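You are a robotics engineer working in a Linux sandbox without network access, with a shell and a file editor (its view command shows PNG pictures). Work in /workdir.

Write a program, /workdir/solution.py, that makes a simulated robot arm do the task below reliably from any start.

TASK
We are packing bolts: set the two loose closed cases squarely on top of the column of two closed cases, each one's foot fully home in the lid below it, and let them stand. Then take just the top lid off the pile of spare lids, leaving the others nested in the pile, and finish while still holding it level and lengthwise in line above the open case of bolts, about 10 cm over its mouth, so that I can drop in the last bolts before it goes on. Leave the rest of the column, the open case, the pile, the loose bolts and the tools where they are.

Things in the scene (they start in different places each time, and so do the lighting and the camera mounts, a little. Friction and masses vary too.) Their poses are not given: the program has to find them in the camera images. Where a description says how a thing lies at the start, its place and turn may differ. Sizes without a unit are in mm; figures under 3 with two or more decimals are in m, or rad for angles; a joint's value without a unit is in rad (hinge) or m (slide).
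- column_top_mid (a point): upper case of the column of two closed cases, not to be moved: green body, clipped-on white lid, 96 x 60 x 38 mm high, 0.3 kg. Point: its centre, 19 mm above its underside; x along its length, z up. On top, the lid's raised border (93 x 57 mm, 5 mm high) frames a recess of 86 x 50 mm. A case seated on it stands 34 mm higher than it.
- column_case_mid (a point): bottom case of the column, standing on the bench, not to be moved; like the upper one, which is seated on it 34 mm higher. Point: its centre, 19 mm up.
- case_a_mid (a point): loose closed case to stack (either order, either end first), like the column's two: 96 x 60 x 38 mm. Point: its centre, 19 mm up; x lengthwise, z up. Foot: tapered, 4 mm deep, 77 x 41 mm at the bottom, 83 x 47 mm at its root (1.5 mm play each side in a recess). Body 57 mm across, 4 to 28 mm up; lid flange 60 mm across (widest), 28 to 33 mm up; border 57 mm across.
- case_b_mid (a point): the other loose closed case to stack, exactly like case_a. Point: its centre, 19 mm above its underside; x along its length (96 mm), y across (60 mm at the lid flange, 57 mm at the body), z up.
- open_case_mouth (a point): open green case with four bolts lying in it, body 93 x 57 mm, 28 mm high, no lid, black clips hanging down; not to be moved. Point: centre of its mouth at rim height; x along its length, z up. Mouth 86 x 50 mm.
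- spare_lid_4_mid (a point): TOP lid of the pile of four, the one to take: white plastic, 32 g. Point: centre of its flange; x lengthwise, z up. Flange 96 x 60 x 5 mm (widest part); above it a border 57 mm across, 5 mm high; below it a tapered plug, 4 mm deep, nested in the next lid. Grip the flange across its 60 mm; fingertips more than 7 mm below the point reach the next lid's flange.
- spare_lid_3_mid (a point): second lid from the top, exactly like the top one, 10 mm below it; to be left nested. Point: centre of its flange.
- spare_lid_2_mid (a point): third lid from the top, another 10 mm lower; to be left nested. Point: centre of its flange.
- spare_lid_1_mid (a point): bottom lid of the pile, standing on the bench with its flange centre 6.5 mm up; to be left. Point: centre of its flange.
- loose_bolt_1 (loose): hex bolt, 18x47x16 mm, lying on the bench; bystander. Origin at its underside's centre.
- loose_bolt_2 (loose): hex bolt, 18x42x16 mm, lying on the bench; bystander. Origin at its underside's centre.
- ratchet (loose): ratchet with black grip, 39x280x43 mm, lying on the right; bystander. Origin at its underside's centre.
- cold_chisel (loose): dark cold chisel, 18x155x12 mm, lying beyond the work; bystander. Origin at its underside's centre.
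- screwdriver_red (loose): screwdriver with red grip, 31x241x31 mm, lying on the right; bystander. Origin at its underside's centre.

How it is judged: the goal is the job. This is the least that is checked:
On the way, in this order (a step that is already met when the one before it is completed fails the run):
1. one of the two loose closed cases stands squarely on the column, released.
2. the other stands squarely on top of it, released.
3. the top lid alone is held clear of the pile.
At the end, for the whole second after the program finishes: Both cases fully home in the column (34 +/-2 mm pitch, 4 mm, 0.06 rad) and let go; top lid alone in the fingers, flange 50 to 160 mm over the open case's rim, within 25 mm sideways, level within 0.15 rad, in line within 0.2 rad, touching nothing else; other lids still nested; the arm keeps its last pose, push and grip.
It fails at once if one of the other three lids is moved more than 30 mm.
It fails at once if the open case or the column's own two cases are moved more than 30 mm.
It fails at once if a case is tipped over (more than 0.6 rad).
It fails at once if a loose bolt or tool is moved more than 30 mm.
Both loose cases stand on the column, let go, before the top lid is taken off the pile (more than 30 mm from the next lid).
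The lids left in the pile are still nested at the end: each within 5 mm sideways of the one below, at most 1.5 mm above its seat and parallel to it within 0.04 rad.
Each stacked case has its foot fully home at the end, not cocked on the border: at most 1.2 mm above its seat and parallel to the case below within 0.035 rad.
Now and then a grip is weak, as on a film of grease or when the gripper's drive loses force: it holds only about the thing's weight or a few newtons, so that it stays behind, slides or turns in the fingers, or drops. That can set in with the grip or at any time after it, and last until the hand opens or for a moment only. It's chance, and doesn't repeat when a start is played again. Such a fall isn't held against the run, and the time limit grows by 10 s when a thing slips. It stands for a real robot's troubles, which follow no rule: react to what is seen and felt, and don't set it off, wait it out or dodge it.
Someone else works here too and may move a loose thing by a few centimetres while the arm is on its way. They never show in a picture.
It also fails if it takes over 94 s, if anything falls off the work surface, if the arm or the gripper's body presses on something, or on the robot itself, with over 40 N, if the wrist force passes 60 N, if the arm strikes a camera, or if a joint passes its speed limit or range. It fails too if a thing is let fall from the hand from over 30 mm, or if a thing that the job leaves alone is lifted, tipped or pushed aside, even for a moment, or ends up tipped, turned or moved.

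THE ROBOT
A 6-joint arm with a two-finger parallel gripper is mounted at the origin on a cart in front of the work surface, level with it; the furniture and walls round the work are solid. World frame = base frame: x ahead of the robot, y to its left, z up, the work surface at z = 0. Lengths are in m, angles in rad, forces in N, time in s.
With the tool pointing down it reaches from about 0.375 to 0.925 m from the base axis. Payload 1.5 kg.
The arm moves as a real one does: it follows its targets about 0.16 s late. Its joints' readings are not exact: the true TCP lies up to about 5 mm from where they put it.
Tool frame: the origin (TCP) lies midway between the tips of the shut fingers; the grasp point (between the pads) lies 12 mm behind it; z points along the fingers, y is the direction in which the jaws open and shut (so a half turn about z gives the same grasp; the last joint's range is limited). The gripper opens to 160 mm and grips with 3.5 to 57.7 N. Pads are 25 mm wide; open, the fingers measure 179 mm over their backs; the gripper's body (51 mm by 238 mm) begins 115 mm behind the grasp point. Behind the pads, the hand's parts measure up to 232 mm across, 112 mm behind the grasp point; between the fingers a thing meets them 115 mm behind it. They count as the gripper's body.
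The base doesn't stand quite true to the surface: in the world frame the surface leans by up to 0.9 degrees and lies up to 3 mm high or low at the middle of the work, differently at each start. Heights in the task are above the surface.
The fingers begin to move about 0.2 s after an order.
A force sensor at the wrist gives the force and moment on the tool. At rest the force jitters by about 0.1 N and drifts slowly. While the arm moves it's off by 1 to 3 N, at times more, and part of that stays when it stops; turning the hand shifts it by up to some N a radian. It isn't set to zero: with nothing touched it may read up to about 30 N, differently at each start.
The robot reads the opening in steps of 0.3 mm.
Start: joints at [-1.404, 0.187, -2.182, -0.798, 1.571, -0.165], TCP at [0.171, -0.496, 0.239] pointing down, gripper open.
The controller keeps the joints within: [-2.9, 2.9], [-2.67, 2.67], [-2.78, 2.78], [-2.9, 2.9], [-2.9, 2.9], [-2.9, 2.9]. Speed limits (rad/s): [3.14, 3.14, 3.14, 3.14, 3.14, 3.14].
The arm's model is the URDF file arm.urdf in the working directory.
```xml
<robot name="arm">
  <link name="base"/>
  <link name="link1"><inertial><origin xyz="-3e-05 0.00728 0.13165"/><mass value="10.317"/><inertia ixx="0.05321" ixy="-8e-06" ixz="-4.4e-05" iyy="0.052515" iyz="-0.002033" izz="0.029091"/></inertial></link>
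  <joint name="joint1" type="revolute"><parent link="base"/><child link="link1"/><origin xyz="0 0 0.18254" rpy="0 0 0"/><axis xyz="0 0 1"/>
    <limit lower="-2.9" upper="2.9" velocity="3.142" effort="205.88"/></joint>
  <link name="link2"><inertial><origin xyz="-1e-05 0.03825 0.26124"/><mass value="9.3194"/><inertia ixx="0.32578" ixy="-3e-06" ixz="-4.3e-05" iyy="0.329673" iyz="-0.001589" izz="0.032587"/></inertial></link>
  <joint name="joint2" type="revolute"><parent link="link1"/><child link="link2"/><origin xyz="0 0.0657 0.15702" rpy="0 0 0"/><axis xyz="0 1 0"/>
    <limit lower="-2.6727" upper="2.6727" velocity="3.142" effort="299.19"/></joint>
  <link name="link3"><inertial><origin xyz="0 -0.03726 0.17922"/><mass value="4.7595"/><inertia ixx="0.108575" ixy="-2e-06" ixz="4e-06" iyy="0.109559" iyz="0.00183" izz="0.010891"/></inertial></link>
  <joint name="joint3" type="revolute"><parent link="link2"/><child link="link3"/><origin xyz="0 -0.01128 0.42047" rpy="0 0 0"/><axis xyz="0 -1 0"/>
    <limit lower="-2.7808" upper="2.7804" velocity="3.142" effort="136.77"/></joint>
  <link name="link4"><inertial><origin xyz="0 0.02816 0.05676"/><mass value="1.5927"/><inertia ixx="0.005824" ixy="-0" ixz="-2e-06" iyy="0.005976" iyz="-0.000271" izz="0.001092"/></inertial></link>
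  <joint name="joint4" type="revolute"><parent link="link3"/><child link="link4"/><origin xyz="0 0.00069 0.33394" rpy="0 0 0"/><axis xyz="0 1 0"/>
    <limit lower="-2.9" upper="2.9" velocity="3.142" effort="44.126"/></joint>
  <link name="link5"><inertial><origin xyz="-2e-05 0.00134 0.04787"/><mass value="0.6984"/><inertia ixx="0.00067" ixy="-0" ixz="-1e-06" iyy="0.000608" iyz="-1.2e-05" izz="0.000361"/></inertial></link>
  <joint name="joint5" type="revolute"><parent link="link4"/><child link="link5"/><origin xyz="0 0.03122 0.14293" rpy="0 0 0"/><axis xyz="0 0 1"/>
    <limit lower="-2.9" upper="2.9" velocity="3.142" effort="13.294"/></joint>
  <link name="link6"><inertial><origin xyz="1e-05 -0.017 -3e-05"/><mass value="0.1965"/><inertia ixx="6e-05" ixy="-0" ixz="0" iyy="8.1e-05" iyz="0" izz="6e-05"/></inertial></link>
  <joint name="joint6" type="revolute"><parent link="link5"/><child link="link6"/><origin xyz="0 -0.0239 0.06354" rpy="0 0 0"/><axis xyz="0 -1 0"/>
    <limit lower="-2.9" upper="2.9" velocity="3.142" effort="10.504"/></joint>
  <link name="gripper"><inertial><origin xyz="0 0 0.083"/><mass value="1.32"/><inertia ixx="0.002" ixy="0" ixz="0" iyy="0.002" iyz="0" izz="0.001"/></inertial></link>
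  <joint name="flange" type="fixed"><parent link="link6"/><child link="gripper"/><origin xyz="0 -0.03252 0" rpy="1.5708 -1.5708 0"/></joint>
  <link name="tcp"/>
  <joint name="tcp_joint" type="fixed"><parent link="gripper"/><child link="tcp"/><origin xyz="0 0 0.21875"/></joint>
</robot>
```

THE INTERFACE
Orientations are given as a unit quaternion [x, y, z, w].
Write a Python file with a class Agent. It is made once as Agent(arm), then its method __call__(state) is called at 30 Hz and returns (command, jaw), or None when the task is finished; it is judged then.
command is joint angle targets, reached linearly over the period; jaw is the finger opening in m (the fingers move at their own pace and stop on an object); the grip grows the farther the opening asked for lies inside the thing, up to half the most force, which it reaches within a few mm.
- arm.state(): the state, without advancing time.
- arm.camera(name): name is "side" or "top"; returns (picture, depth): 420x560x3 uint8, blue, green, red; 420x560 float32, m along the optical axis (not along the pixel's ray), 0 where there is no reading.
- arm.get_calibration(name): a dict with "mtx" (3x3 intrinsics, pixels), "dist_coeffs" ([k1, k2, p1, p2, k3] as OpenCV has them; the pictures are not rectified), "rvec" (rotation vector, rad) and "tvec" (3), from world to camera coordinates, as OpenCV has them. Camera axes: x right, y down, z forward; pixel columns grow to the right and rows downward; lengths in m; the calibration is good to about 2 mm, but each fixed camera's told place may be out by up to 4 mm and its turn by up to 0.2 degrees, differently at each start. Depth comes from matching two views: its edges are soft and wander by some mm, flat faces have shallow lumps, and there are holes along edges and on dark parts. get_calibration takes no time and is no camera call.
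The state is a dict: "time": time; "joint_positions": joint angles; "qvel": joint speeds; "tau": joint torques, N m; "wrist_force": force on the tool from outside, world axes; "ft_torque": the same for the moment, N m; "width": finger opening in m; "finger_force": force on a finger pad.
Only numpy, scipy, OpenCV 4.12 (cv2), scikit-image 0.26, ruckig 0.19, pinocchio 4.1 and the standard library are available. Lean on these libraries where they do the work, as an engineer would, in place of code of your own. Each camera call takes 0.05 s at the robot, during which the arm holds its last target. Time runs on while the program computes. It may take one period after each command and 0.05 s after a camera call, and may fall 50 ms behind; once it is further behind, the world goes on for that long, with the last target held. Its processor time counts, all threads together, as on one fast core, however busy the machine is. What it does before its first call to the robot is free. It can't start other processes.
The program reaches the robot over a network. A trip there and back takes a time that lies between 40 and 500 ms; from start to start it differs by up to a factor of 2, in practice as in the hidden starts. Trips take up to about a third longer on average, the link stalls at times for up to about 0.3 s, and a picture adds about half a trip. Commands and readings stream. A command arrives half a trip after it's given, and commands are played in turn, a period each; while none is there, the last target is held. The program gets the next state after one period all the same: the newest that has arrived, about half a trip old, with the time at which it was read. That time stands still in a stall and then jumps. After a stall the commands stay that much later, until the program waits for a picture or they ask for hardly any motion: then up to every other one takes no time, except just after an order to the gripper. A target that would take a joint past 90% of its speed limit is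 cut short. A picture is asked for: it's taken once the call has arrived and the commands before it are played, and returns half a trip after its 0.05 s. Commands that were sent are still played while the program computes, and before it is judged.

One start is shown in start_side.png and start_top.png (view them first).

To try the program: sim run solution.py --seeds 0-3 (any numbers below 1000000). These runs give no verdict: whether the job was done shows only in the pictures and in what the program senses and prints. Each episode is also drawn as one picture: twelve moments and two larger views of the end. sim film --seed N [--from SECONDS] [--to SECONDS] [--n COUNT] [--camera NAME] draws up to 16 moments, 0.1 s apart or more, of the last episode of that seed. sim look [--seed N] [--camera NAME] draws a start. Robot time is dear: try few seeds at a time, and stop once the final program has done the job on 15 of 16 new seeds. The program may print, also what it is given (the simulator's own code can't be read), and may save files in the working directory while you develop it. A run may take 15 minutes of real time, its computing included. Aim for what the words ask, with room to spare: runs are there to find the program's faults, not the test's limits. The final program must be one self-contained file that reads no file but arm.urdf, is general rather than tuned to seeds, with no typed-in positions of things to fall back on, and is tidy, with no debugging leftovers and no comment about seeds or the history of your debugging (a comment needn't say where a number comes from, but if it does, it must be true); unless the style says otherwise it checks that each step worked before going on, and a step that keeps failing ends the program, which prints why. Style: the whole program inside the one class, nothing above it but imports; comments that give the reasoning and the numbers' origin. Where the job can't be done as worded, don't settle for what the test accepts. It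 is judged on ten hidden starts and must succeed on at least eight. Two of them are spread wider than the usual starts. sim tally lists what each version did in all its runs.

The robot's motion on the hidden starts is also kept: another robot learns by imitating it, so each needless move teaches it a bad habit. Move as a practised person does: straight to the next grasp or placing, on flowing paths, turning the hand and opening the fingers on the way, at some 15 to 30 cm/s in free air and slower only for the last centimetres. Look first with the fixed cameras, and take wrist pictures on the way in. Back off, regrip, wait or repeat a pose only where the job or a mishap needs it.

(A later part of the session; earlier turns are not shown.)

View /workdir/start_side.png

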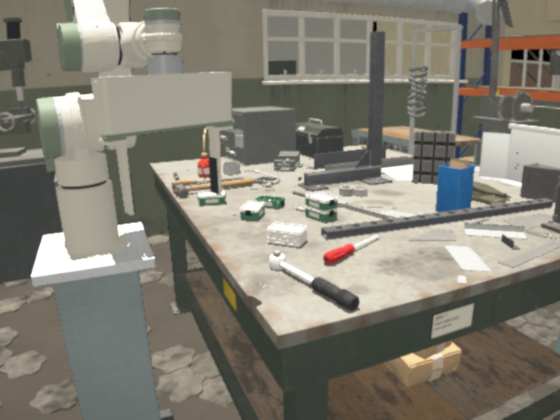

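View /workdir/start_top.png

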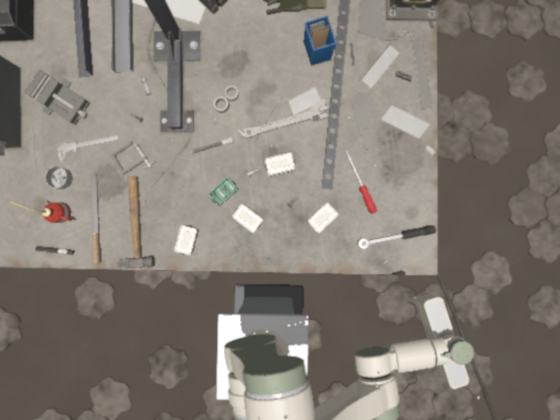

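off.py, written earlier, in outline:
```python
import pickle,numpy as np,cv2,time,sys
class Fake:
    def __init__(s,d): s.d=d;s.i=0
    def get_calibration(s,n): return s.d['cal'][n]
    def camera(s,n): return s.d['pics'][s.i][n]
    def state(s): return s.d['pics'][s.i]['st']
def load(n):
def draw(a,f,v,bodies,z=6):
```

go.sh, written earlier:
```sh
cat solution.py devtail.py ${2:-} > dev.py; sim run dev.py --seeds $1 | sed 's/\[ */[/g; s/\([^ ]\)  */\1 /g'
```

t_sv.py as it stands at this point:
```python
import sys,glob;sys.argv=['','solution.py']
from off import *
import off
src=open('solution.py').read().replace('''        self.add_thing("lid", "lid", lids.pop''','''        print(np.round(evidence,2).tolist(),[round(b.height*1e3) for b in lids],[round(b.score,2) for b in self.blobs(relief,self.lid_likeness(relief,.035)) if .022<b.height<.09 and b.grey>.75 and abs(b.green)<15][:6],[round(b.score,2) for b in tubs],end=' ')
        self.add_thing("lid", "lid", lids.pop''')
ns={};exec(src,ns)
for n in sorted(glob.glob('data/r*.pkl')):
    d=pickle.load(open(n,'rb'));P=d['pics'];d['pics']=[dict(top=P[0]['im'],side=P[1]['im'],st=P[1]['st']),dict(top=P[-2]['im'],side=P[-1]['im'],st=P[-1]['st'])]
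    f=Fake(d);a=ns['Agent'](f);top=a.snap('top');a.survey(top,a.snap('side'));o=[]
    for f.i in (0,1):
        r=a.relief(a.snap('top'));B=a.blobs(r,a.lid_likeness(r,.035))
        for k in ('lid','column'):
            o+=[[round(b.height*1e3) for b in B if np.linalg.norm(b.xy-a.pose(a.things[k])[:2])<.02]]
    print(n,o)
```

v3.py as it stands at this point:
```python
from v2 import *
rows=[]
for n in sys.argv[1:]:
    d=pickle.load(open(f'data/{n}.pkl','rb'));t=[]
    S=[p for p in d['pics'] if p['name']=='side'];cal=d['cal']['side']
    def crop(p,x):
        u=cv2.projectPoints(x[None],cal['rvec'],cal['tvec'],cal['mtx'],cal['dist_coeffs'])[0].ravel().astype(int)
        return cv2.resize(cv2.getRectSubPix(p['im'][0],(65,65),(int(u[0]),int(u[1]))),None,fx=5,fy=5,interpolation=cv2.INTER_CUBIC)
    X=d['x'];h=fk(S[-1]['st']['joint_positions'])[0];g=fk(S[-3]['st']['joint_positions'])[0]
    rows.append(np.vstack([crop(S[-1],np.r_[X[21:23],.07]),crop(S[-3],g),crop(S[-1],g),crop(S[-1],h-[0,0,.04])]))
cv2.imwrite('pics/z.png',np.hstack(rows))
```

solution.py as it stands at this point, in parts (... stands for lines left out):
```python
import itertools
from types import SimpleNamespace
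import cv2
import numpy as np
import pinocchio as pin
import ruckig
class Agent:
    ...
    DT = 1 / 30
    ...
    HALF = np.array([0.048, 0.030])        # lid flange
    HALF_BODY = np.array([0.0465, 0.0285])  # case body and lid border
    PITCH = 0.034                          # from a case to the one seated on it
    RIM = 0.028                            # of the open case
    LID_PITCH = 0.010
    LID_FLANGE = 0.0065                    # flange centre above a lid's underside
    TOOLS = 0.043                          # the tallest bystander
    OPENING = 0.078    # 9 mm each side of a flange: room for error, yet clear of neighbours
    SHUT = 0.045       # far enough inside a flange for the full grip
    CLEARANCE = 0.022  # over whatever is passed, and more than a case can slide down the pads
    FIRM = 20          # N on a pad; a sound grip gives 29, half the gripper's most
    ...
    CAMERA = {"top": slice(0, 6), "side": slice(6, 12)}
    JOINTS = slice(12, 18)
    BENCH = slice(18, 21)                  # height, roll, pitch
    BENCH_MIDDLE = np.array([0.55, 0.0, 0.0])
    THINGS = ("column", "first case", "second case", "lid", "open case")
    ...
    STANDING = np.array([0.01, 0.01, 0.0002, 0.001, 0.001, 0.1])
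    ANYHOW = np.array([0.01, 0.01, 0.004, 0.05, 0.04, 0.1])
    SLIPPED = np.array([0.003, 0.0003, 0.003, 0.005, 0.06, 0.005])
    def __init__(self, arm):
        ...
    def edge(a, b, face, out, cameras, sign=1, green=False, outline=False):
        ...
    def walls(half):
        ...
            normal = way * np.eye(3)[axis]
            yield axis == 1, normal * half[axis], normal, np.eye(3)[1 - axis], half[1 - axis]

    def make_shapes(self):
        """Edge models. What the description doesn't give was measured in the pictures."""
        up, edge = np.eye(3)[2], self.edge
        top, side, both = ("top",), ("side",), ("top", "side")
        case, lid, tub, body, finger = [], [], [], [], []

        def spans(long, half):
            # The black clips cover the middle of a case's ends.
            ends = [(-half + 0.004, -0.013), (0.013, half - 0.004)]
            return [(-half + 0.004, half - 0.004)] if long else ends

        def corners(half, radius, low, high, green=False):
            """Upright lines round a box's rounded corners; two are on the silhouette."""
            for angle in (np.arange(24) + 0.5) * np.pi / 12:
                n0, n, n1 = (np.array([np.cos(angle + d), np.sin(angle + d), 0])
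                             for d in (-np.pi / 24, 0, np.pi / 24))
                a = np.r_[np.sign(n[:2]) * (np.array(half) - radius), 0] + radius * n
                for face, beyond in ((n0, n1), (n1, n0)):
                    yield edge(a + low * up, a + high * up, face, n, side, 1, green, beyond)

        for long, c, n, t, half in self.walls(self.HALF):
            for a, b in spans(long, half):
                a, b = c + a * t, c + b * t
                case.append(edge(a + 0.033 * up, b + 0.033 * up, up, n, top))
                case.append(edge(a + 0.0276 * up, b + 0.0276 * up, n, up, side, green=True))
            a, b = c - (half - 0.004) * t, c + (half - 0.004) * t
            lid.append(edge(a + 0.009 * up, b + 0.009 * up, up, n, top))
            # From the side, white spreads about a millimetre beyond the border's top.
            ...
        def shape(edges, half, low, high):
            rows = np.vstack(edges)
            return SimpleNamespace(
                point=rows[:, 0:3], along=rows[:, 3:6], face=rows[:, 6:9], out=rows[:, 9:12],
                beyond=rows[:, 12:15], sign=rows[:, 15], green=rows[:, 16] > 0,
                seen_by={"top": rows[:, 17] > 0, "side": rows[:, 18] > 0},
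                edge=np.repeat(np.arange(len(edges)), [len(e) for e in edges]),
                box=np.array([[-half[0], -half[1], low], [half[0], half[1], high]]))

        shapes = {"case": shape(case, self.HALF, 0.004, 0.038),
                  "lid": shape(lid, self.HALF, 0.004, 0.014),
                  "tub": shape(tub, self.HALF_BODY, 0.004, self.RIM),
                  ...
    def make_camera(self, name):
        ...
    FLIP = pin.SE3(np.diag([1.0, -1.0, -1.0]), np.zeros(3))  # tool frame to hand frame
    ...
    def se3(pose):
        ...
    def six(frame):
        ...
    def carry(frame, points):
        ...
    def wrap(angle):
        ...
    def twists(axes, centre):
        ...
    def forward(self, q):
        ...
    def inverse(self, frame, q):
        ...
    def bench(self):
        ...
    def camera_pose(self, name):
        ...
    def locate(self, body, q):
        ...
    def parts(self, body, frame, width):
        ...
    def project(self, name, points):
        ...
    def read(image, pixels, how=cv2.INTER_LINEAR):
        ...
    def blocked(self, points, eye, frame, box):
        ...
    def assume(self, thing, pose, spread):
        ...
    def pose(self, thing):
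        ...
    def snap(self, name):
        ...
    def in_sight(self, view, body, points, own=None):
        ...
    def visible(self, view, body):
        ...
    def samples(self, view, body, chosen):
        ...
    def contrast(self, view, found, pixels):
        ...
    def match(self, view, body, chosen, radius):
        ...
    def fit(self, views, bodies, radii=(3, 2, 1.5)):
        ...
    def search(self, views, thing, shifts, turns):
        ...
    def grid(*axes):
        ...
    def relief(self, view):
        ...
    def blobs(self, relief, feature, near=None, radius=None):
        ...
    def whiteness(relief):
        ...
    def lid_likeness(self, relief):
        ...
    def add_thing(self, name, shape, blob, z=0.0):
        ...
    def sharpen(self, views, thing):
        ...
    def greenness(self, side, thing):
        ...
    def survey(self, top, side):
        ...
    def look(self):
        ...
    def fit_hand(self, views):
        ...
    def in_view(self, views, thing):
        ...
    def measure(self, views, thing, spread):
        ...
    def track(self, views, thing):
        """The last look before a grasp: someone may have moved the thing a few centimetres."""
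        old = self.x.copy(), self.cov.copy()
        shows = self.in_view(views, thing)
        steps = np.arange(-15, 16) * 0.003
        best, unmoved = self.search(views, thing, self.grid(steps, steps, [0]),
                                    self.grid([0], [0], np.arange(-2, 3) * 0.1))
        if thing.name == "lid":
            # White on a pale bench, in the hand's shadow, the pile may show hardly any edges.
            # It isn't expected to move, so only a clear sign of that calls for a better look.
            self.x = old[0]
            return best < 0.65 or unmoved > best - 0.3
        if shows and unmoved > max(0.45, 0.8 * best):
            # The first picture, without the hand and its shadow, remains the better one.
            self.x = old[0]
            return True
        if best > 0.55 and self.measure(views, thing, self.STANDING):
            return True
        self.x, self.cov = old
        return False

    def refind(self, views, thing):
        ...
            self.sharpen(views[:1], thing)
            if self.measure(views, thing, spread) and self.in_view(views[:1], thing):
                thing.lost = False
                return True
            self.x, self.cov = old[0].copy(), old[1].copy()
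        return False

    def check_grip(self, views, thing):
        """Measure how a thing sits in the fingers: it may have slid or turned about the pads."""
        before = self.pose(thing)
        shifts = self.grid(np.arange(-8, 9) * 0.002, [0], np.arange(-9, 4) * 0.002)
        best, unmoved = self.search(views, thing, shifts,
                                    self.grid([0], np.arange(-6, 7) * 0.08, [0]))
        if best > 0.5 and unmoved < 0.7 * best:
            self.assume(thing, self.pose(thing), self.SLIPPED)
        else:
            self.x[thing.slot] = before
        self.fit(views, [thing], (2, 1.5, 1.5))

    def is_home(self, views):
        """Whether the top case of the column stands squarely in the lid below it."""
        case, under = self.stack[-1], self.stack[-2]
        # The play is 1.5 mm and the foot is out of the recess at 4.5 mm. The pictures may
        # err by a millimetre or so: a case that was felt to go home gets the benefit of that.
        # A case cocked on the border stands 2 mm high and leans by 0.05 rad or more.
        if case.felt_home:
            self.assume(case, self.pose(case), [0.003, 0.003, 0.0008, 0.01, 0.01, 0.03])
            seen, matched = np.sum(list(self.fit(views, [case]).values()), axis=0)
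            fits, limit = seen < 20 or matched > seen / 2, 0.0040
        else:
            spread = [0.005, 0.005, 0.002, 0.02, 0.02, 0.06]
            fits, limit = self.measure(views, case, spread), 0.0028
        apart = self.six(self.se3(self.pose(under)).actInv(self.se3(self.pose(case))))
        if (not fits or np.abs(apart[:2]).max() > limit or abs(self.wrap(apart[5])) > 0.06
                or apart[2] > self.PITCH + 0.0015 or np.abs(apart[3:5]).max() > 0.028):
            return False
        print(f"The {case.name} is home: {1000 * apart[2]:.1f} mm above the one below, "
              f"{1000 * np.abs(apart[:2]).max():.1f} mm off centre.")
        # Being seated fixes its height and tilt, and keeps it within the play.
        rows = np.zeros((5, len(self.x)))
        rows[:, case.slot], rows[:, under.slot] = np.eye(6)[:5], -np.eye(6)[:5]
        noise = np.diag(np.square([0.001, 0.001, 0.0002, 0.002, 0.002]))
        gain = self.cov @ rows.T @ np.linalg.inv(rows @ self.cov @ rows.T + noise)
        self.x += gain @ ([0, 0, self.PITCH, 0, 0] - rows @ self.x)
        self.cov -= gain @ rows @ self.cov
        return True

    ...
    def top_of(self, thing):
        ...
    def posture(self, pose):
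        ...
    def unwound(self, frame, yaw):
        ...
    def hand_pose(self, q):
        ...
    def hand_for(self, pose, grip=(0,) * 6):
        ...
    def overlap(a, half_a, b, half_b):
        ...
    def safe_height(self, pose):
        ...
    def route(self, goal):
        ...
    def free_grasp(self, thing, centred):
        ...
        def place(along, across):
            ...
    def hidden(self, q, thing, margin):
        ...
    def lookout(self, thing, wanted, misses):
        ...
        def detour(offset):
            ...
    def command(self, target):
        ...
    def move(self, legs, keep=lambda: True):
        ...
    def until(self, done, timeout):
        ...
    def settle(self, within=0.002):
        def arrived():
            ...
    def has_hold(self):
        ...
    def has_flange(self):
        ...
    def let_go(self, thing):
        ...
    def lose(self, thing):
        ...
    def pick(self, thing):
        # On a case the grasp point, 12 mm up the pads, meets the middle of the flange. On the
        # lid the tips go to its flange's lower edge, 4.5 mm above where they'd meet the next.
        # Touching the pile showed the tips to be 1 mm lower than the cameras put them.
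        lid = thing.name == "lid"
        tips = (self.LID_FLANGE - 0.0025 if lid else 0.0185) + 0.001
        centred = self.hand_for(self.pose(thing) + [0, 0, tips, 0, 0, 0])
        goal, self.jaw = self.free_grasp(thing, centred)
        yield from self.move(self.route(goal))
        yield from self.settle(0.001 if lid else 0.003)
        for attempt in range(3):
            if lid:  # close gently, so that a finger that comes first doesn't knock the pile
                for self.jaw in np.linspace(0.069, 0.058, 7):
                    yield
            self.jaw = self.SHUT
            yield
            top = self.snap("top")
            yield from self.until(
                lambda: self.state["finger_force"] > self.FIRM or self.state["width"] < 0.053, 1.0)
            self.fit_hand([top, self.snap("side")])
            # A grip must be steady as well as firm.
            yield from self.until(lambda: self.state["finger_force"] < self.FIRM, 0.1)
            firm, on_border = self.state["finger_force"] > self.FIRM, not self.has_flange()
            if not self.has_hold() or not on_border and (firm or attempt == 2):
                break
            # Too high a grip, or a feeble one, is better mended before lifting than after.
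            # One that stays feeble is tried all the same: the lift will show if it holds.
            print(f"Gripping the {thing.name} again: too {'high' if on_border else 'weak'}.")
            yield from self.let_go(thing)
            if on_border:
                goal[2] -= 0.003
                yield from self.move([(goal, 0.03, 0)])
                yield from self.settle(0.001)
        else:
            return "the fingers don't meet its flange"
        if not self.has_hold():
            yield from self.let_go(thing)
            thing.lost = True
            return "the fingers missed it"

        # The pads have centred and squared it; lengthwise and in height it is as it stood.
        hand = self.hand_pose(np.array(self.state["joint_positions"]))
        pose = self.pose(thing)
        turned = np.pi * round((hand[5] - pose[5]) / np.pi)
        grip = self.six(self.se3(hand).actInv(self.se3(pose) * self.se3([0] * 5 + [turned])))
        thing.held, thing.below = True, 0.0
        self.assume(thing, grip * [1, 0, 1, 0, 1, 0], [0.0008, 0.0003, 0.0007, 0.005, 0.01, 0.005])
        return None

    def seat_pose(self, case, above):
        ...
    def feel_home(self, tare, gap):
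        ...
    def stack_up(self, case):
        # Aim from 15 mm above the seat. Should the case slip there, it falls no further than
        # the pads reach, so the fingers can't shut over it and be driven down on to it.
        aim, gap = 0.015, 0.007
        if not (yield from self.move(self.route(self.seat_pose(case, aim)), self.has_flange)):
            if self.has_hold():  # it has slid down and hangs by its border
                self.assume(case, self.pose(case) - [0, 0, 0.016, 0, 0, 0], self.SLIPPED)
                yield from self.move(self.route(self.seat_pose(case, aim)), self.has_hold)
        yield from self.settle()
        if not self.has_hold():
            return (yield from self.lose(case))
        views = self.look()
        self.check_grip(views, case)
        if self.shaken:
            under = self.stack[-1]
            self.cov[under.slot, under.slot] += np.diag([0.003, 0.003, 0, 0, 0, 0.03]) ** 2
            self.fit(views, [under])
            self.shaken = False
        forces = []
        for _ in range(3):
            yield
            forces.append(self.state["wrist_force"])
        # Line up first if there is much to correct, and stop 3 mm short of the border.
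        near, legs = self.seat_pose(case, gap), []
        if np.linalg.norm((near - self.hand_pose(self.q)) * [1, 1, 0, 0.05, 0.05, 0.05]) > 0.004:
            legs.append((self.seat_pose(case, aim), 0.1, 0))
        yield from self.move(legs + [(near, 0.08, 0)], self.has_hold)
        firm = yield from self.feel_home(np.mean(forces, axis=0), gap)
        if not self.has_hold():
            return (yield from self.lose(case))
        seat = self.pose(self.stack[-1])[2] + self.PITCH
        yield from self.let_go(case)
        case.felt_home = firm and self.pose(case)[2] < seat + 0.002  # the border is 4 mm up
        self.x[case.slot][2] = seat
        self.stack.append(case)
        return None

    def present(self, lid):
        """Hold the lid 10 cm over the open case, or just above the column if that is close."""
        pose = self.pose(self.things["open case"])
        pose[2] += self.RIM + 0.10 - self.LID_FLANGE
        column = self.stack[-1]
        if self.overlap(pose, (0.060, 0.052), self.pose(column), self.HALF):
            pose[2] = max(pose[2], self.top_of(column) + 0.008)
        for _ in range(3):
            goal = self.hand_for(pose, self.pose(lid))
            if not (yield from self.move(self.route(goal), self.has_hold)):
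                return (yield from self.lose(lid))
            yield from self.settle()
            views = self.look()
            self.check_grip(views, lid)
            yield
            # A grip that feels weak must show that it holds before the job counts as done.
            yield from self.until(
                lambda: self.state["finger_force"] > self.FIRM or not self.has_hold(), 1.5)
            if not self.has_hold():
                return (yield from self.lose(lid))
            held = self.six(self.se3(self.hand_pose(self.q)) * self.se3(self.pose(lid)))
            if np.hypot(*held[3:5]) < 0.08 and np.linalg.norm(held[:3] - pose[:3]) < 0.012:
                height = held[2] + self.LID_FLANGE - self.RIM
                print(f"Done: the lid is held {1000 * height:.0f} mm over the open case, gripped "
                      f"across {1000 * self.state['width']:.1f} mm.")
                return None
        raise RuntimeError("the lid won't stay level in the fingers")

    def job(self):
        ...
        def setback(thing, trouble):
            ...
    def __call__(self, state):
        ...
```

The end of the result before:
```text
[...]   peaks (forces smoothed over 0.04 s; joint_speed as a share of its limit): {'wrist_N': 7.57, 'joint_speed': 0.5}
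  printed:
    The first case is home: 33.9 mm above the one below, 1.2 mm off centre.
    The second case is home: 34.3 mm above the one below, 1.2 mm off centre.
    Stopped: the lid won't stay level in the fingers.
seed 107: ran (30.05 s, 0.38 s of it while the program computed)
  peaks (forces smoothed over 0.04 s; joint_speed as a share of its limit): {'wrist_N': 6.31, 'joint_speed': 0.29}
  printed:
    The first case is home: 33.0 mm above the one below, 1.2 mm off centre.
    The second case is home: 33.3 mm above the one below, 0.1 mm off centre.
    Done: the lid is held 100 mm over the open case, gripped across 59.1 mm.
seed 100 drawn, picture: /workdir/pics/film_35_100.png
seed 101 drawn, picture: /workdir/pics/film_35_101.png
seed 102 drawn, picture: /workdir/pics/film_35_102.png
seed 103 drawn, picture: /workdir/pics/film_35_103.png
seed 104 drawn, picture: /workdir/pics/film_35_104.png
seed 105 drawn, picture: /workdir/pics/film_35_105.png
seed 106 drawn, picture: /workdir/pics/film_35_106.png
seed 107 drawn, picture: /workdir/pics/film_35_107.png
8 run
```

```bash
cd /workdir; sh go.sh 100,102,105,106 | grep -v "^ *The"
```

View /workdir/pics/film_35_105.png

```text
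seed 100: ran (32.27 s, 0.48 s of it while the program computed)
  peaks (forces smoothed over 0.04 s; joint_speed as a share of its limit): {'wrist_N': 6.44, 'joint_speed': 0.48}
  printed:
    0.3 {'column': [676, 212, 2217], 'open case': [647, -36, 2169], 'first case': [462, -49, 407], 'second case': [430, 213, 1703], 'lid': [489, -177, 1864]}
    3.7 track first case True [0. 0. 0. 0.] sc 0.66 0.66 [10, 67] dist 4 dh [-2.2 1.4 0.8]
    5.3 picked first case None dh [-0.6 0.1 -0.3] w 59.7
    8.3 grip [-0.1 -19.8 0.1] -> [-0.2 -19.6 0.7] sc 0.84 0.84 dh [-0.1 0.1 0.3] w 59.7 f 29
    10.4 felt True 1.5s at [-0.3 -0.6 0.3] maxF 6.0 lat 2.8 [0.4 0.1 4.1]
    13.6 home True [0.4 -0.3 33.8 -0.6 -2.9 -13.5] [(48, np.int64(48)), (64, np.int64(55))] True
    13.6 track second case True [0. 0. 0. 0.] sc 0.65 0.65 [22, 91] dist 1 dh [0.5 -0.2 0.1]
    15.3 picked second case None dh [0.2 -0. 0.2] w 59.7
    18.1 grip [-0. -20.2 -0.3] -> [0.3 -19.9 -0.9] sc 0.91 0.91 dh [-0.3 0.2 -0.1] w 59.7 f 29
    20.3 felt True 1.7s at [0.4 0.7 -0.2] maxF 4.8 lat 1.6 [-0.7 -0.1 4.6]
    24.3 home True [0.7 1.1 34. 0.4 0.4 3.2] [(48, np.int64(48)), (0, 0)] True
    24.3 track lid False [0. 0. 0. 0.] sc 0.71 0.40 [11, 22] dist 1 dh [0.6 -0.2 0.1]
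    Trying the lid again: it is not to be seen upright where it was.
    26.0 refind lid True [-0.2 0. 0. -5.8] dist 150 dh [-0.3 0.2 -0.2]
    28.4 picked lid None dh [0.1 -0.2 0. ] w 59.4
    30.6 grip [-0.2 -5.2 0.6] -> [-0.3 -5.4 4.5] sc 0.92 0.82 dh [-0.7 0.3 -0.5] w 59.4 f 29
    Done: the lid is held 99 mm over the open case, gripped across 59.4 mm.
    data/r91014.pkl
seed 102: ran (30.37 s, 0.49 s of it while the program computed)
  peaks (forces smoothed over 0.04 s; joint_speed as a share of its limit): {'wrist_N': 6.85, 'joint_speed': 0.58}; upsets: ['case_a was moved 26 mm at 3.4 s']
  printed:
    0.3 {'column': [372, 259, 2112], 'open case': [489, -205, -98], 'first case': [643, 7, 663], 'second case': [621, 197, 1986], 'lid': [424, 75, 1136]}
    4.3 track first case True [0. 0. 0. 0.] sc 0.82 0.82 [10, 91] dist 2 dh [-1.2 0.4 -1.4]
    5.9 picked first case None dh [-0.6 -0. -0.1] w 59.7
    9.2 grip [0.3 -20.1 -0.5] -> [0.2 -20.3 0.9] sc 0.82 0.82 dh [0.4 -0.3 -0.1] w 59.7 f 29
    11.0 felt True 1.3s at [-0.2 -1. 0.1] maxF 7.0 lat 1.5 [-1.5 -0.4 7. ]
    14.2 home True [0.9 -1.1 33.6 0.9 5.8 8.6] [(34, np.int64(33)), (64, np.int64(63))] True
    14.2 track second case True [-24.8 7.6 -0. 6.3] sc 0.79 0.21 [10, 91] dist 0 dh [0.1 -0. 0. ]
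    16.0 picked second case None dh [-0. -0.1 -0. ] w 59.7
    18.7 grip [-0.2 -20.2 0.6] -> [-0.3 -20.3 4.7] sc 0.83 0.83 dh [-0. 0. -0.2] w 59.7 f 29
    20.9 felt True 1.7s at [0.1 0.5 -0.3] maxF 7.6 lat 2.3 [1. 0.1 3.1]
    24.0 home True [-1.2 -0.9 33.7 0.4 4.5 5.7] [(48, np.int64(47)), (49, np.int64(49))] True
    24.0 track lid True [0. 0. 0. 0.] sc 0.80 0.80 [20, 28] dist 0 dh [-0.6 0.1 -0.1]
    25.7 picked lid None dh [-0.1 -0. 0.2] w 59.4
    28.6 grip [0.1 -5.4 -0.2] -> [-0. -5.4 0.3] sc 0.83 0.83 dh [0.2 -0.1 0.4] w 59.4 f 29
    Done: the lid is held 100 mm over the open case, gripped across 59.4 mm.
    data/r24772.pkl
seed 105: ran (35.71 s, 0.36 s of it while the program computed)
  peaks (forces smoothed over 0.04 s; joint_speed as a share of its limit): {'wrist_N': 8.37, 'joint_speed': 0.74}; upsets: ['case_a was moved 29 mm at 3.4 s']
  printed:
    0.3 {'column': [496, -280, 456], 'open case': [572, -36, 2936], 'first case': [542, 196, 1262], 'second case': [466, -129, 535], 'lid': [587, 59, -49]}
    4.7 track first case True [23.2 18.7 -0. -2. ] sc 0.58 0.13 [11, 63] dist 1 dh [0. -0.5 -1.2]
    Gripping the first case again: too weak.
    7.5 picked first case None dh [-0. -0.1 -0.1] w 59.7
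    10.9 grip [0.1 -19.3 0.2] -> [0.6 -18.1 4.7] sc 0.73 0.58 dh [-0.6 0.4 -0.6] w 59.7 f 29
    13.3 felt True 1.8s at [0.4 -0.8 -0.8] maxF 5.9 lat 1.3 [-1. 0.9 5.9]
    16.2 home True [-0.5 -1.5 34. -4.3 4. -1.1] [(39, np.int64(39)), (64, np.int64(59))] True
    16.2 track second case True [0. 0. 0. 0.] sc 0.70 0.70 [13, 58] dist 0 dh [-0.5 0.2 -0.1]
    17.8 picked second case None dh [-0.4 0.1 -0.2] w 59.7
    20.4 grip [0.1 -19.8 -0.4] -> [0.1 -19.5 -3.3] sc 0.71 0.68 dh [0. -0.1 0.2] w 59.7 f 29
    23.1 felt True 2.1s at [-0.6 1. -1.1] maxF 10.3 lat 3.2 [-1.6 1. 8.6]
    27.5 home True [0.7 -0.2 34. -2.7 3.1 2.4] [(48, np.int64(48)), (64, np.int64(45))] True
    27.5 track lid True [0. 0. 0. 0.] sc 0.59 0.29 [5, 11] dist 0 dh [0.3 -0.2 0.4]
    29.3 picked lid None dh [-0. -0.1 0.1] w 59.4
    31.1 grip [-0.2 -5.3 0.8] -> [6.2 -14.5 488.6] sc 0.79 0.53 dh [0.2 -0.2 -0. ] w 59.4 f 29
    32.6 grip [6.3 -14.4 488. ] -> [-0.6 -9.8 -14.8] sc 0.83 0.21 dh [-0. -0.1 -0.1] w 59.4 f 29
    34.0 grip [-0.4 -9.8 -14.5] -> [0.2 -20.7 289.7] sc 0.86 0.55 dh [-0.7 0.2 -0.3] w 59.4 f 29
    Stopped: the lid won't stay level in the fingers.
    data/r22656.pkl
seed 106: ran (34.34 s, 0.37 s of it while the program computed)
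  peaks (forces smoothed over 0.04 s; joint_speed as a share of its limit): {'wrist_N': 6.61, 'joint_speed': 0.5}
  printed:
    0.3 {'column': [466, 336, 1943], 'open case': [459, -323, 26], 'first case': [431, -21, 2117], 'second case': [675, 12, 692], 'lid': [656, 259, 495]}
    4.1 track first case True [0. 0. 0. 0.] sc 0.77 0.77 [11, 86] dist 3 dh [-1.5 0.8 -0.5]
    5.7 picked first case None dh [-0.2 0.1 -0.1] w 59.7
    8.6 grip [-0.2 -20. 1. ] -> [-0.2 -20.2 -0.9] sc 0.85 0.85 dh [0.1 0.1 0.3] w 59.7 f 29
    10.6 felt True 1.3s at [0.1 -0.8 -0. ] maxF 6.2 lat 1.5 [-1. -1.2 6.2]
    14.1 home True [0.7 -1.1 34.1 0.3 2.3 8.1] [(48, np.int64(46)), (64, np.int64(60))] True
    14.1 track second case True [0. 0. 0. 0.] sc 0.83 0.83 [14, 91] dist 1 dh [-0.5 0.2 0.3]
    15.6 picked second case None dh [-0.3 0. 0. ] w 59.7
    18.8 grip [-0. -20.3 -0.6] -> [-0.2 -20.3 -3.2] sc 0.85 0.85 dh [0.4 -0.2 0.1] w 59.7 f 29
    20.9 felt True 1.5s at [0. 0.9 -0.2] maxF 5.4 lat 1.4 [-1.3 -0.6 5.4]
    24.6 home True [-1.6 1.8 34. 3.7 7.5 8.9] [(42, np.int64(39)), (64, np.int64(61))] True
    24.6 track lid True [0. 0. 0. 0.] sc 0.80 0.60 [19, 28] dist 0 dh [-0.3 0.2 -0.1]
    26.2 picked lid None dh [-0.2 0.2 -0. ] w 59.4
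    29.9 grip [-0.5 -5.5 0.9] -> [7.7 -5.8 -522.7] sc 0.79 0.53 dh [0.6 -0.4 0.4] w 59.4 f 29
    31.2 grip [7.8 -5.8 -523.3] -> [-1.1 -5.4 -25. ] sc 0.62 0.15 dh [-0.5 0.2 -0.4] w 59.4 f 29
    32.7 grip [-1.2 -5.6 -25. ] -> [13.4 -1.4 -219.3] sc 0.77 0.29 dh [0.5 -0.1 0.5] w 59.4 f 29
    Stopped: the lid won't stay level in the fingers.
    data/r94879.pkl
seed 100 drawn, picture: /workdir/pics/film_39_100.png
seed 102 drawn, picture: /workdir/pics/film_39_102.png
seed 105 drawn, picture: /workdir/pics/film_39_105.png
seed 106 drawn, picture: /workdir/pics/film_39_106.png
4 run
```

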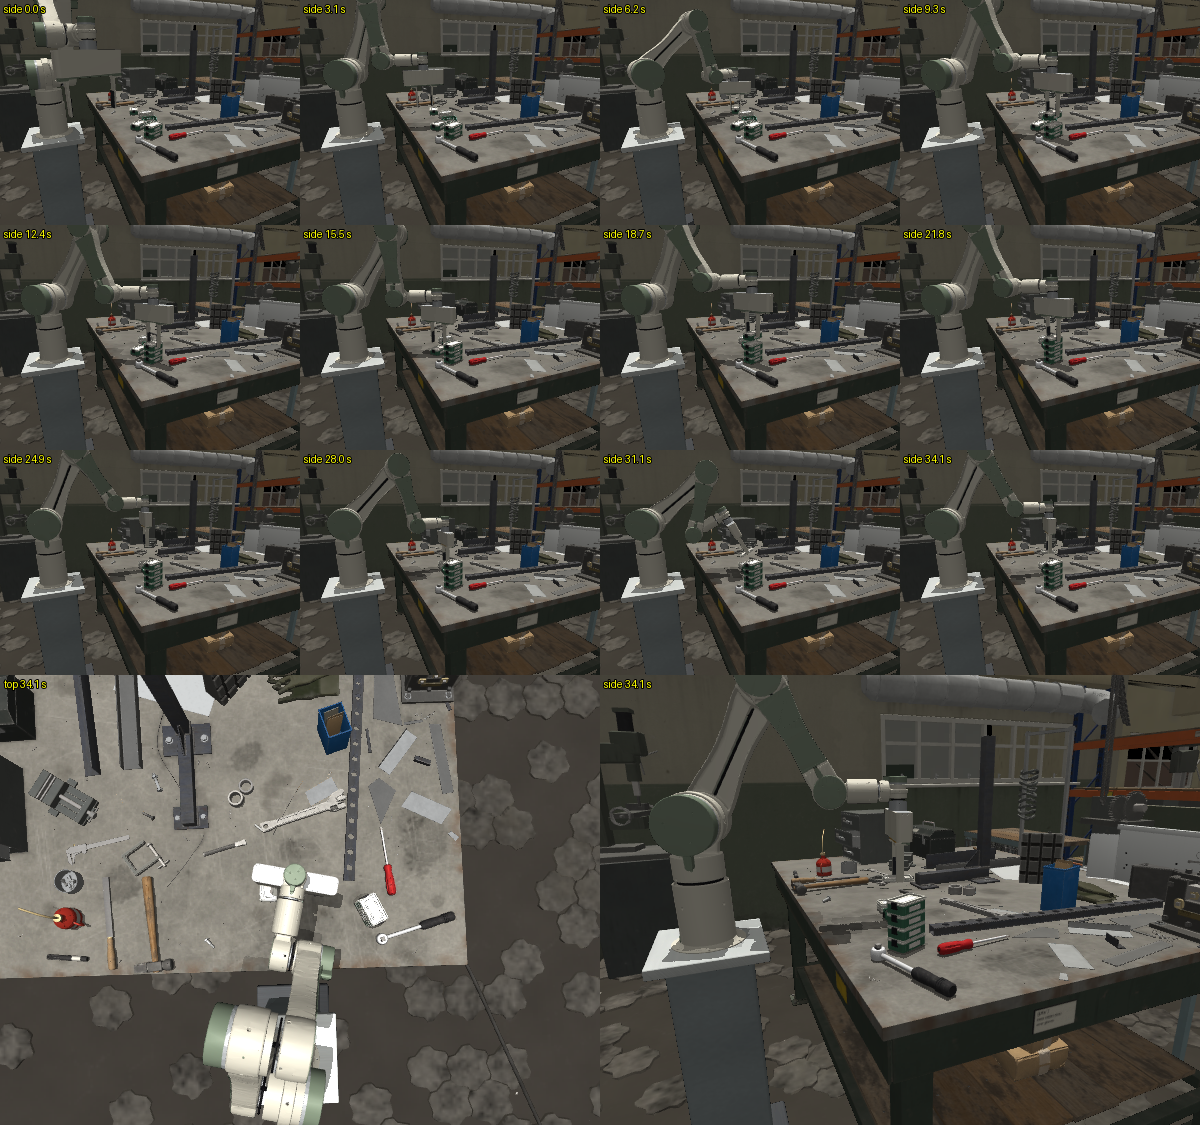

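```bash
cd /workdir; cat > t_lid.py <<'E'
import sys,glob;sys.argv=['','solution.py']
from off import *
src=open('solution.py').read()
src2=src.replace('''            # From the side, white spreads''','''            lid.append(edge(a + 0.004 * up, b + 0.004 * up, n, -up, side))
            # From the side, white spreads''')
ims=[]
for n in sorted(glob.glob('data/r*.pkl')):
    d=pickle.load(open(n,'rb'));P=d['pics'];o=[]
    S=[i for i,p in enumerate(P) if p['name']=='side' and p['held'].get('lid',(0,))[0]]
    if not S: continue
    i=S[0]
    if P[i]['st']['width']<.05: continue
    d['pics']=[dict(top=P[0]['im'],side=P[1]['im'],st=P[1]['st']),dict(top=P[i-1]['im'],side=P[i]['im'],st=P[i]['st'])]
    for sr in (src,src2):
        ns={};exec(sr,ns);f=Fake(d);a=ns['Agent'](f);a.survey(a.snap('top'),a.snap('side'));a.x,a.cov=P[i]['x'].copy(),P[i]['cov'].copy()
        t=a.things['lid'];t.held=True;t.below=0;f.i=1;V=a.look();p=a.pose(t)
        if P[i]['st']['width']<.058: p[2]-=.007
        a.x[t.slot]=p
        b,u=a.search(V,t,a.grid([-.002,0,.002],[0],np.arange(-2,3)*.002),a.grid([0],np.arange(-6,7)*.04,[0]))
        o.append('%5.2f dz %5.1f sc %.2f %.2f'%(a.pose(t)[4],(a.pose(t)-p)[2]*1e3,b,u));a.x[t.slot]=p
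    ims.append(draw(a,f,V[1],[t],7))
    print(n,o,P[i]['st']['width'])
cv2.imwrite('pics/z.png',tile(ims,5))
E
python t_lid.py; python - <<'E'
import pickle,numpy as np,glob
for n in glob.glob('data/r*.pkl'):
    d=pickle.load(open(n,'rb'));v=np.array([l[0]['qvel'] for l in d['log']]);i,j=np.unravel_index(abs(v).argmax(),v.shape);print(n,d['log'][i][0]['time'],j,v[i,j].round(2))
E
```

View /workdir/pics/z.png

```text
data/r22656.pkl [' 0.20 dz   2.0 sc 0.68 0.53', ' 0.16 dz   4.0 sc 0.55 0.42'] 0.05943
data/r24772.pkl ['-0.00 dz   0.0 sc 0.83 0.83', '-0.00 dz   0.0 sc 0.70 0.70'] 0.05943
data/r43550.pkl ['-0.00 dz   0.0 sc 0.91 0.91', '-0.04 dz   2.0 sc 0.63 0.60'] 0.056034
data/r43661.pkl ['-0.04 dz  -2.0 sc 0.75 0.74', '-0.00 dz   0.0 sc 0.67 0.67'] 0.05943
data/r50490.pkl [' 0.04 dz   0.0 sc 0.86 0.85', ' 0.00 dz   0.0 sc 0.84 0.84'] 0.059147
data/r52306.pkl ['-0.04 dz  -2.0 sc 0.56 0.52', ' 0.00 dz   2.0 sc 0.52 0.46'] 0.05943
data/r52690.pkl ['-0.04 dz  -2.0 sc 0.77 0.72', ' 0.04 dz   0.0 sc 0.72 0.67'] 0.059713
data/r52714.pkl ['-0.08 dz   0.0 sc 0.94 0.89', '-0.04 dz   0.0 sc 0.95 0.91'] 0.059713
data/r63315.pkl [' 0.04 dz  -2.0 sc 0.87 0.85', ' 0.00 dz   0.0 sc 0.89 0.89'] 0.05943
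data/r64830.pkl [' 0.00 dz  -2.0 sc 0.80 0.79', ' 0.00 dz   0.0 sc 0.73 0.72'] 0.05943
data/r74402.pkl [' 0.00 dz   0.0 sc 0.92 0.91', ' 0.00 dz   0.0 sc 0.76 0.76'] 0.059713
data/r80543.pkl ['-0.08 dz  -2.0 sc 0.83 0.74', '-0.00 dz   2.0 sc 0.82 0.74'] 0.05943
data/r81924.pkl ['-0.12 dz  -4.0 sc 0.94 0.86', ' 0.00 dz  -2.0 sc 0.92 0.88'] 0.05943
data/r91014.pkl [' 0.04 dz   0.0 sc 0.93 0.82', ' 0.04 dz   0.0 sc 0.91 0.86'] 0.05943
data/r94879.pkl [' 0.24 dz   2.0 sc 0.63 0.53', ' 0.00 dz   0.0 sc 0.51 0.48'] 0.05943
data/r52306.pkl 7.125 5 -1.17
data/r74402.pkl 15.2917 5 -1.57
data/r63315.pkl 13.65 5 -0.94
data/r52690.pkl 19.1583 5 1.86
data/r43661.pkl 4.7833 2 -2.69
data/r53916.pkl 30.3083 5 -1.69
data/r52714.pkl 14.6 2 -2.14
data/r64830.pkl 12.525 5 -1.28
data/r94879.pkl 22.6583 5 -1.58
data/r22656.pkl 33.425 3 2.33
data/r24772.pkl 26.9167 5 -1.81
data/r81924.pkl 20.15 2 0.82
data/r91014.pkl 6.6417 5 1.5
data/r43550.pkl 6.7833 5 1.42
data/r80543.pkl 34.55 5 -1.15
data/r50490.pkl 30.4333 5 1.73
```

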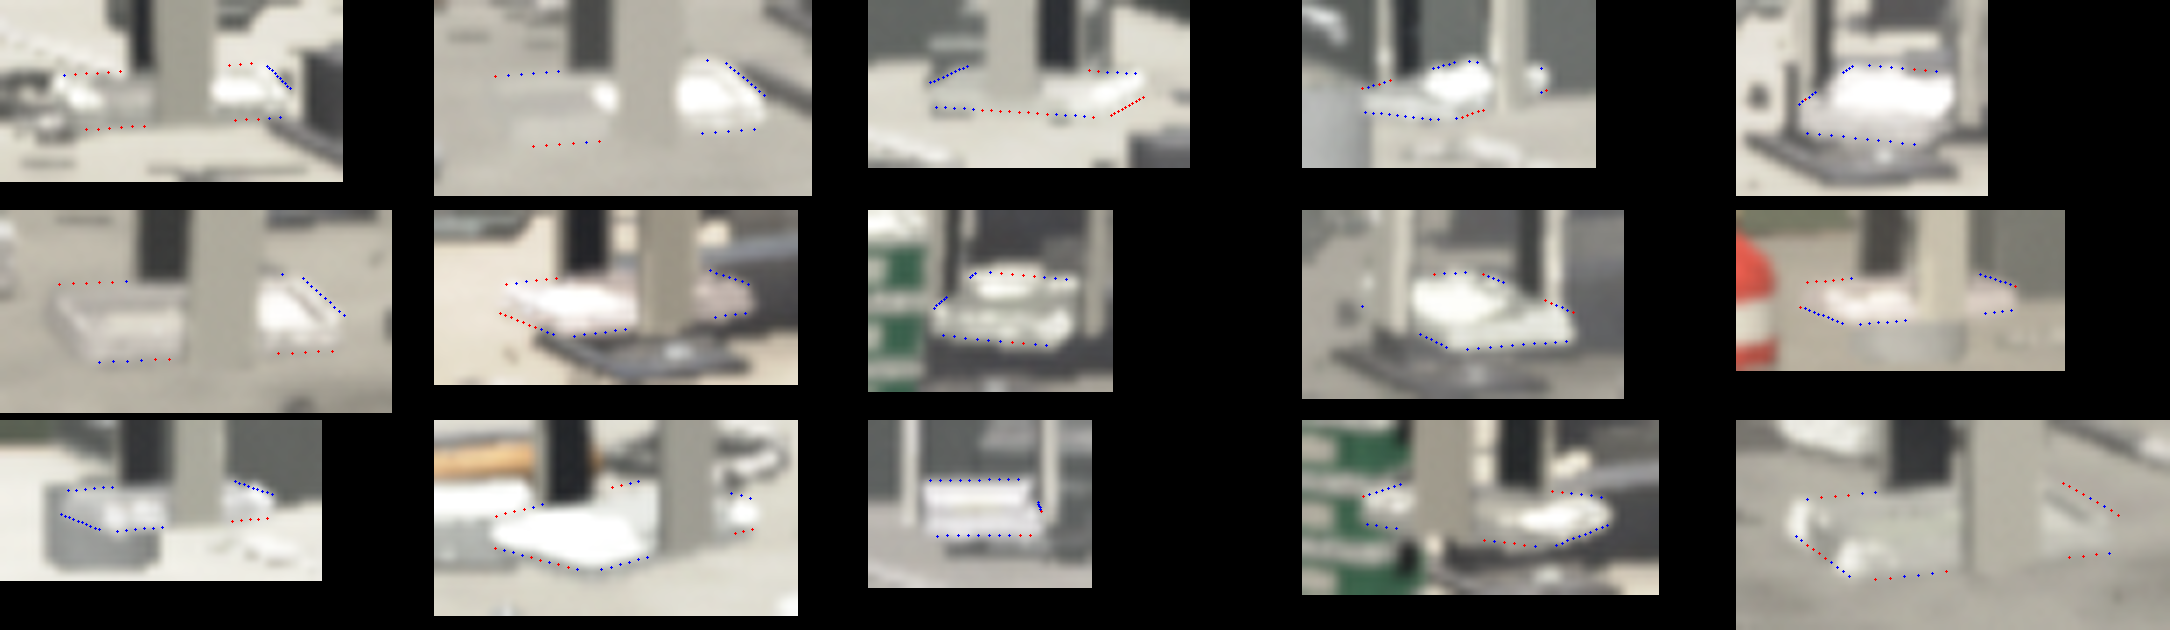

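```bash
cd /workdir; python - <<'E'
exec(open('ed.py').read())
R("case, lid, tub, body, finger = [], [], [], [], []","case, lid, underside, tub, body, finger = [], [], [], [], [], []")
R('''            # From the side, white spreads''','''            underside.append(edge(a + 0.004 * up, b + 0.004 * up, n, -up, side))
            # From the side, white spreads''')
R('''                  "tub": shape(''','''                  "single lid": shape(lid + underside, self.HALF, 0.004, 0.014),
                  "tub": shape(''')
between("    def check_grip(","    def is_home",'''    def check_case_grip(self, views, case):
        """Measure how a case sits in the fingers: it may have slid or turned about the pads."""
        before = self.pose(case)
        shifts = self.grid(np.arange(-8, 9) * 0.002, [0], np.arange(-9, 4) * 0.002)
        best, unmoved = self.search(views, case, shifts,
                                    self.grid([0], np.arange(-6, 7) * 0.08, [0]))
        if best > 0.5 and unmoved < 0.7 * best:
            self.assume(case, self.pose(case), self.SLIPPED)
        else:
            self.x[case.slot] = before
        self.fit(views, [case], (2, 1.5, 1.5))

    def check_lid_grip(self, views, lid):
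        """Whether the lid is clearly seen to have turned in the fingers, and if so how far.

        Its few white edges also fit the clutter behind it, so the search is kept narrow.
        """
        before = self.pose(lid)
        shifts = self.grid([-0.002, 0, 0.002], [0], np.arange(-2, 3) * 0.002)
        best, unmoved = self.search(views, lid, shifts,
                                    self.grid([0], np.arange(-8, 9) * 0.04, [0]))
        turned = best > 0.65 and best > unmoved + 0.18
        if not turned:
            self.x[lid.slot] = before
        return turned

''')
R("self.check_grip(views, case)","self.check_case_grip(views, case)")
R("return best < 0.65 or unmoved > best - 0.3","return best < 0.75 or unmoved > best - 0.4")
R('''        thing.held, thing.below = True, 0.0
''','''        thing.held, thing.below = True, 0.0
        if lid:
            thing.shape = self.shapes["single lid"]
''')
R("self.top_of(column) + 0.008)","self.top_of(column) + 0.012)")
between("        for _ in range(3):\n            goal = self.hand_for(pose, self.pose(lid))","    def job(",'''
        def carry_there():
            yield from self.move(self.route(self.hand_for(pose, self.pose(lid))), self.has_hold)
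            yield from self.settle()

        yield from carry_there()
        # Gripped at its middle, the lid can turn only while it slides, and it can't slide
        # more than a few millimetres without the pads leaving the flange for the border.
        slid = not self.has_flange()
        if self.has_hold() and (slid or abs(self.pose(lid)[0]) > 0.005):
            self.x[lid.slot][2] -= 0.007 * slid
            if self.check_lid_grip(self.look(), lid):
                print("Levelling the lid: it has turned in the fingers.")
                yield from carry_there()
        # The grip must be steady, and one that feels weak must show that it holds.
        yield from self.until(lambda: not self.has_hold(), 0.2)
        yield from self.until(
            lambda: self.state["finger_force"] > self.FIRM or not self.has_hold(), 1.5)
        if not self.has_hold():
            return (yield from self.lose(lid))
        hand = self.hand_pose(np.array(self.state["joint_positions"]))
        held = (self.se3(hand) * self.se3(self.pose(lid))).translation
        if np.linalg.norm(held - pose[:3]) > 0.015:
            raise RuntimeError("the arm doesn't get the lid over the open case")
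        print(f"Done: the lid is held {1000 * (held[2] + self.LID_FLANGE - self.RIM):.0f} mm over "
              f"the open case, gripped across {1000 * self.state['width']:.1f} mm.")
        return None

''')
save()
d=open('devtail.py').read().replace('check_grip','check_case_grip');open('devtail.py','w').write(d)
E
awk 'length>100{print FILENAME": "FNR}' solution.py; sim run solution.py --seeds 200-207
```

```text
seed 200: ran (30.03 s, 0.36 s of it while the program computed)
  peaks (forces smoothed over 0.04 s; joint_speed as a share of its limit): {'wrist_N': 7.25, 'joint_speed': 0.46}
  printed:
    The first case is home: 33.5 mm above the one below, 0.8 mm off centre.
    The second case is home: 33.5 mm above the one below, 0.6 mm off centre.
    Done: the lid is held 100 mm over the open case, gripped across 59.4 mm.
seed 201: ran (28.87 s, 0.38 s of it while the program computed)
  peaks (forces smoothed over 0.04 s; joint_speed as a share of its limit): {'wrist_N': 5.53, 'joint_speed': 0.5}
  printed:
    The first case is home: 33.8 mm above the one below, 1.8 mm off centre.
    The second case is home: 33.8 mm above the one below, 0.7 mm off centre.
    Done: the lid is held 100 mm over the open case, gripped across 59.4 mm.
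seed 202: ran (30.88 s, 0.38 s of it while the program computed)
  peaks (forces smoothed over 0.04 s; joint_speed as a share of its limit): {'wrist_N': 6.97, 'joint_speed': 0.51}
  printed:
    The first case is home: 33.9 mm above the one below, 1.1 mm off centre.
    The second case is home: 33.9 mm above the one below, 0.5 mm off centre.
    Done: the lid is held 100 mm over the open case, gripped across 59.4 mm.
seed 203: ran (30.31 s, 0.36 s of it while the program computed)
  peaks (forces smoothed over 0.04 s; joint_speed as a share of its limit): {'wrist_N': 6.97, 'joint_speed': 0.36}; upsets: ['case_a was moved 23 mm at 12.2 s']
  printed:
    The first case is home: 33.7 mm above the one below, 0.4 mm off centre.
    The second case is home: 33.6 mm above the one below, 0.9 mm off centre.
    Done: the lid is held 100 mm over the open case, gripped across 59.4 mm.
seed 204: ran (32.27 s, 0.3 s of it while the program computed)
  peaks (forces smoothed over 0.04 s; joint_speed as a share of its limit): {'wrist_N': 5.63, 'joint_speed': 0.44}
  printed:
    The first case is home: 34.1 mm above the one below, 1.6 mm off centre.
    The second case is home: 34.0 mm above the one below, 1.3 mm off centre.
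    Gripping the lid again: too weak.
    Done: the lid is held 100 mm over the open case, gripped across 59.4 mm.
seed 205: ran (30.88 s, 0.29 s of it while the program computed)
  peaks (forces smoothed over 0.04 s; joint_speed as a share of its limit): {'wrist_N': 6.88, 'joint_speed': 0.55}; upsets: ['case_a was moved 21 mm at 2.7 s']
  printed:
    The first case is home: 34.0 mm above the one below, 0.9 mm off centre.
    The second case is home: 34.0 mm above the one below, 0.3 mm off centre.
    Done: the lid is held 93 mm over the open case, gripped across 56.6 mm.
seed 206: ran (31.82 s, 0.32 s of it while the program computed)
  peaks (forces smoothed over 0.04 s; joint_speed as a share of its limit): {'wrist_N': 6.65, 'joint_speed': 0.5}; upsets: ['case_a was moved 22 mm at 6.3 s']
  printed:
    The first case is home: 33.9 mm above the one below, 0.6 mm off centre.
    The second case is home: 34.4 mm above the one below, 1.6 mm off centre.
    Gripping the lid again: too weak.
    Done: the lid is held 100 mm over the open case, gripped across 59.4 mm.
seed 207: ran (30.29 s, 0.38 s of it while the program computed)
  peaks (forces smoothed over 0.04 s; joint_speed as a share of its limit): {'wrist_N': 7.1, 'joint_speed': 0.45}; upsets: ['case_a was moved 16 mm at 1.5 s']
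  printed:
    The first case is home: 34.1 mm above the one below, 1.0 mm off centre.
    The second case is home: 33.7 mm above the one below, 1.2 mm off centre.
    Done: the lid is held 101 mm over the open case, gripped across 59.4 mm.
seed 200 drawn, picture: /workdir/pics/film_47_200.png
seed 201 drawn, picture: /workdir/pics/film_47_201.png
seed 202 drawn, picture: /workdir/pics/film_47_202.png
seed 203 drawn, picture: /workdir/pics/film_47_203.png
seed 204 drawn, picture: /workdir/pics/film_47_204.png
seed 205 drawn, picture: /workdir/pics/film_47_205.png
seed 206 drawn, picture: /workdir/pics/film_47_206.png
seed 207 drawn, picture: /workdir/pics/film_47_207.png
8 run
```

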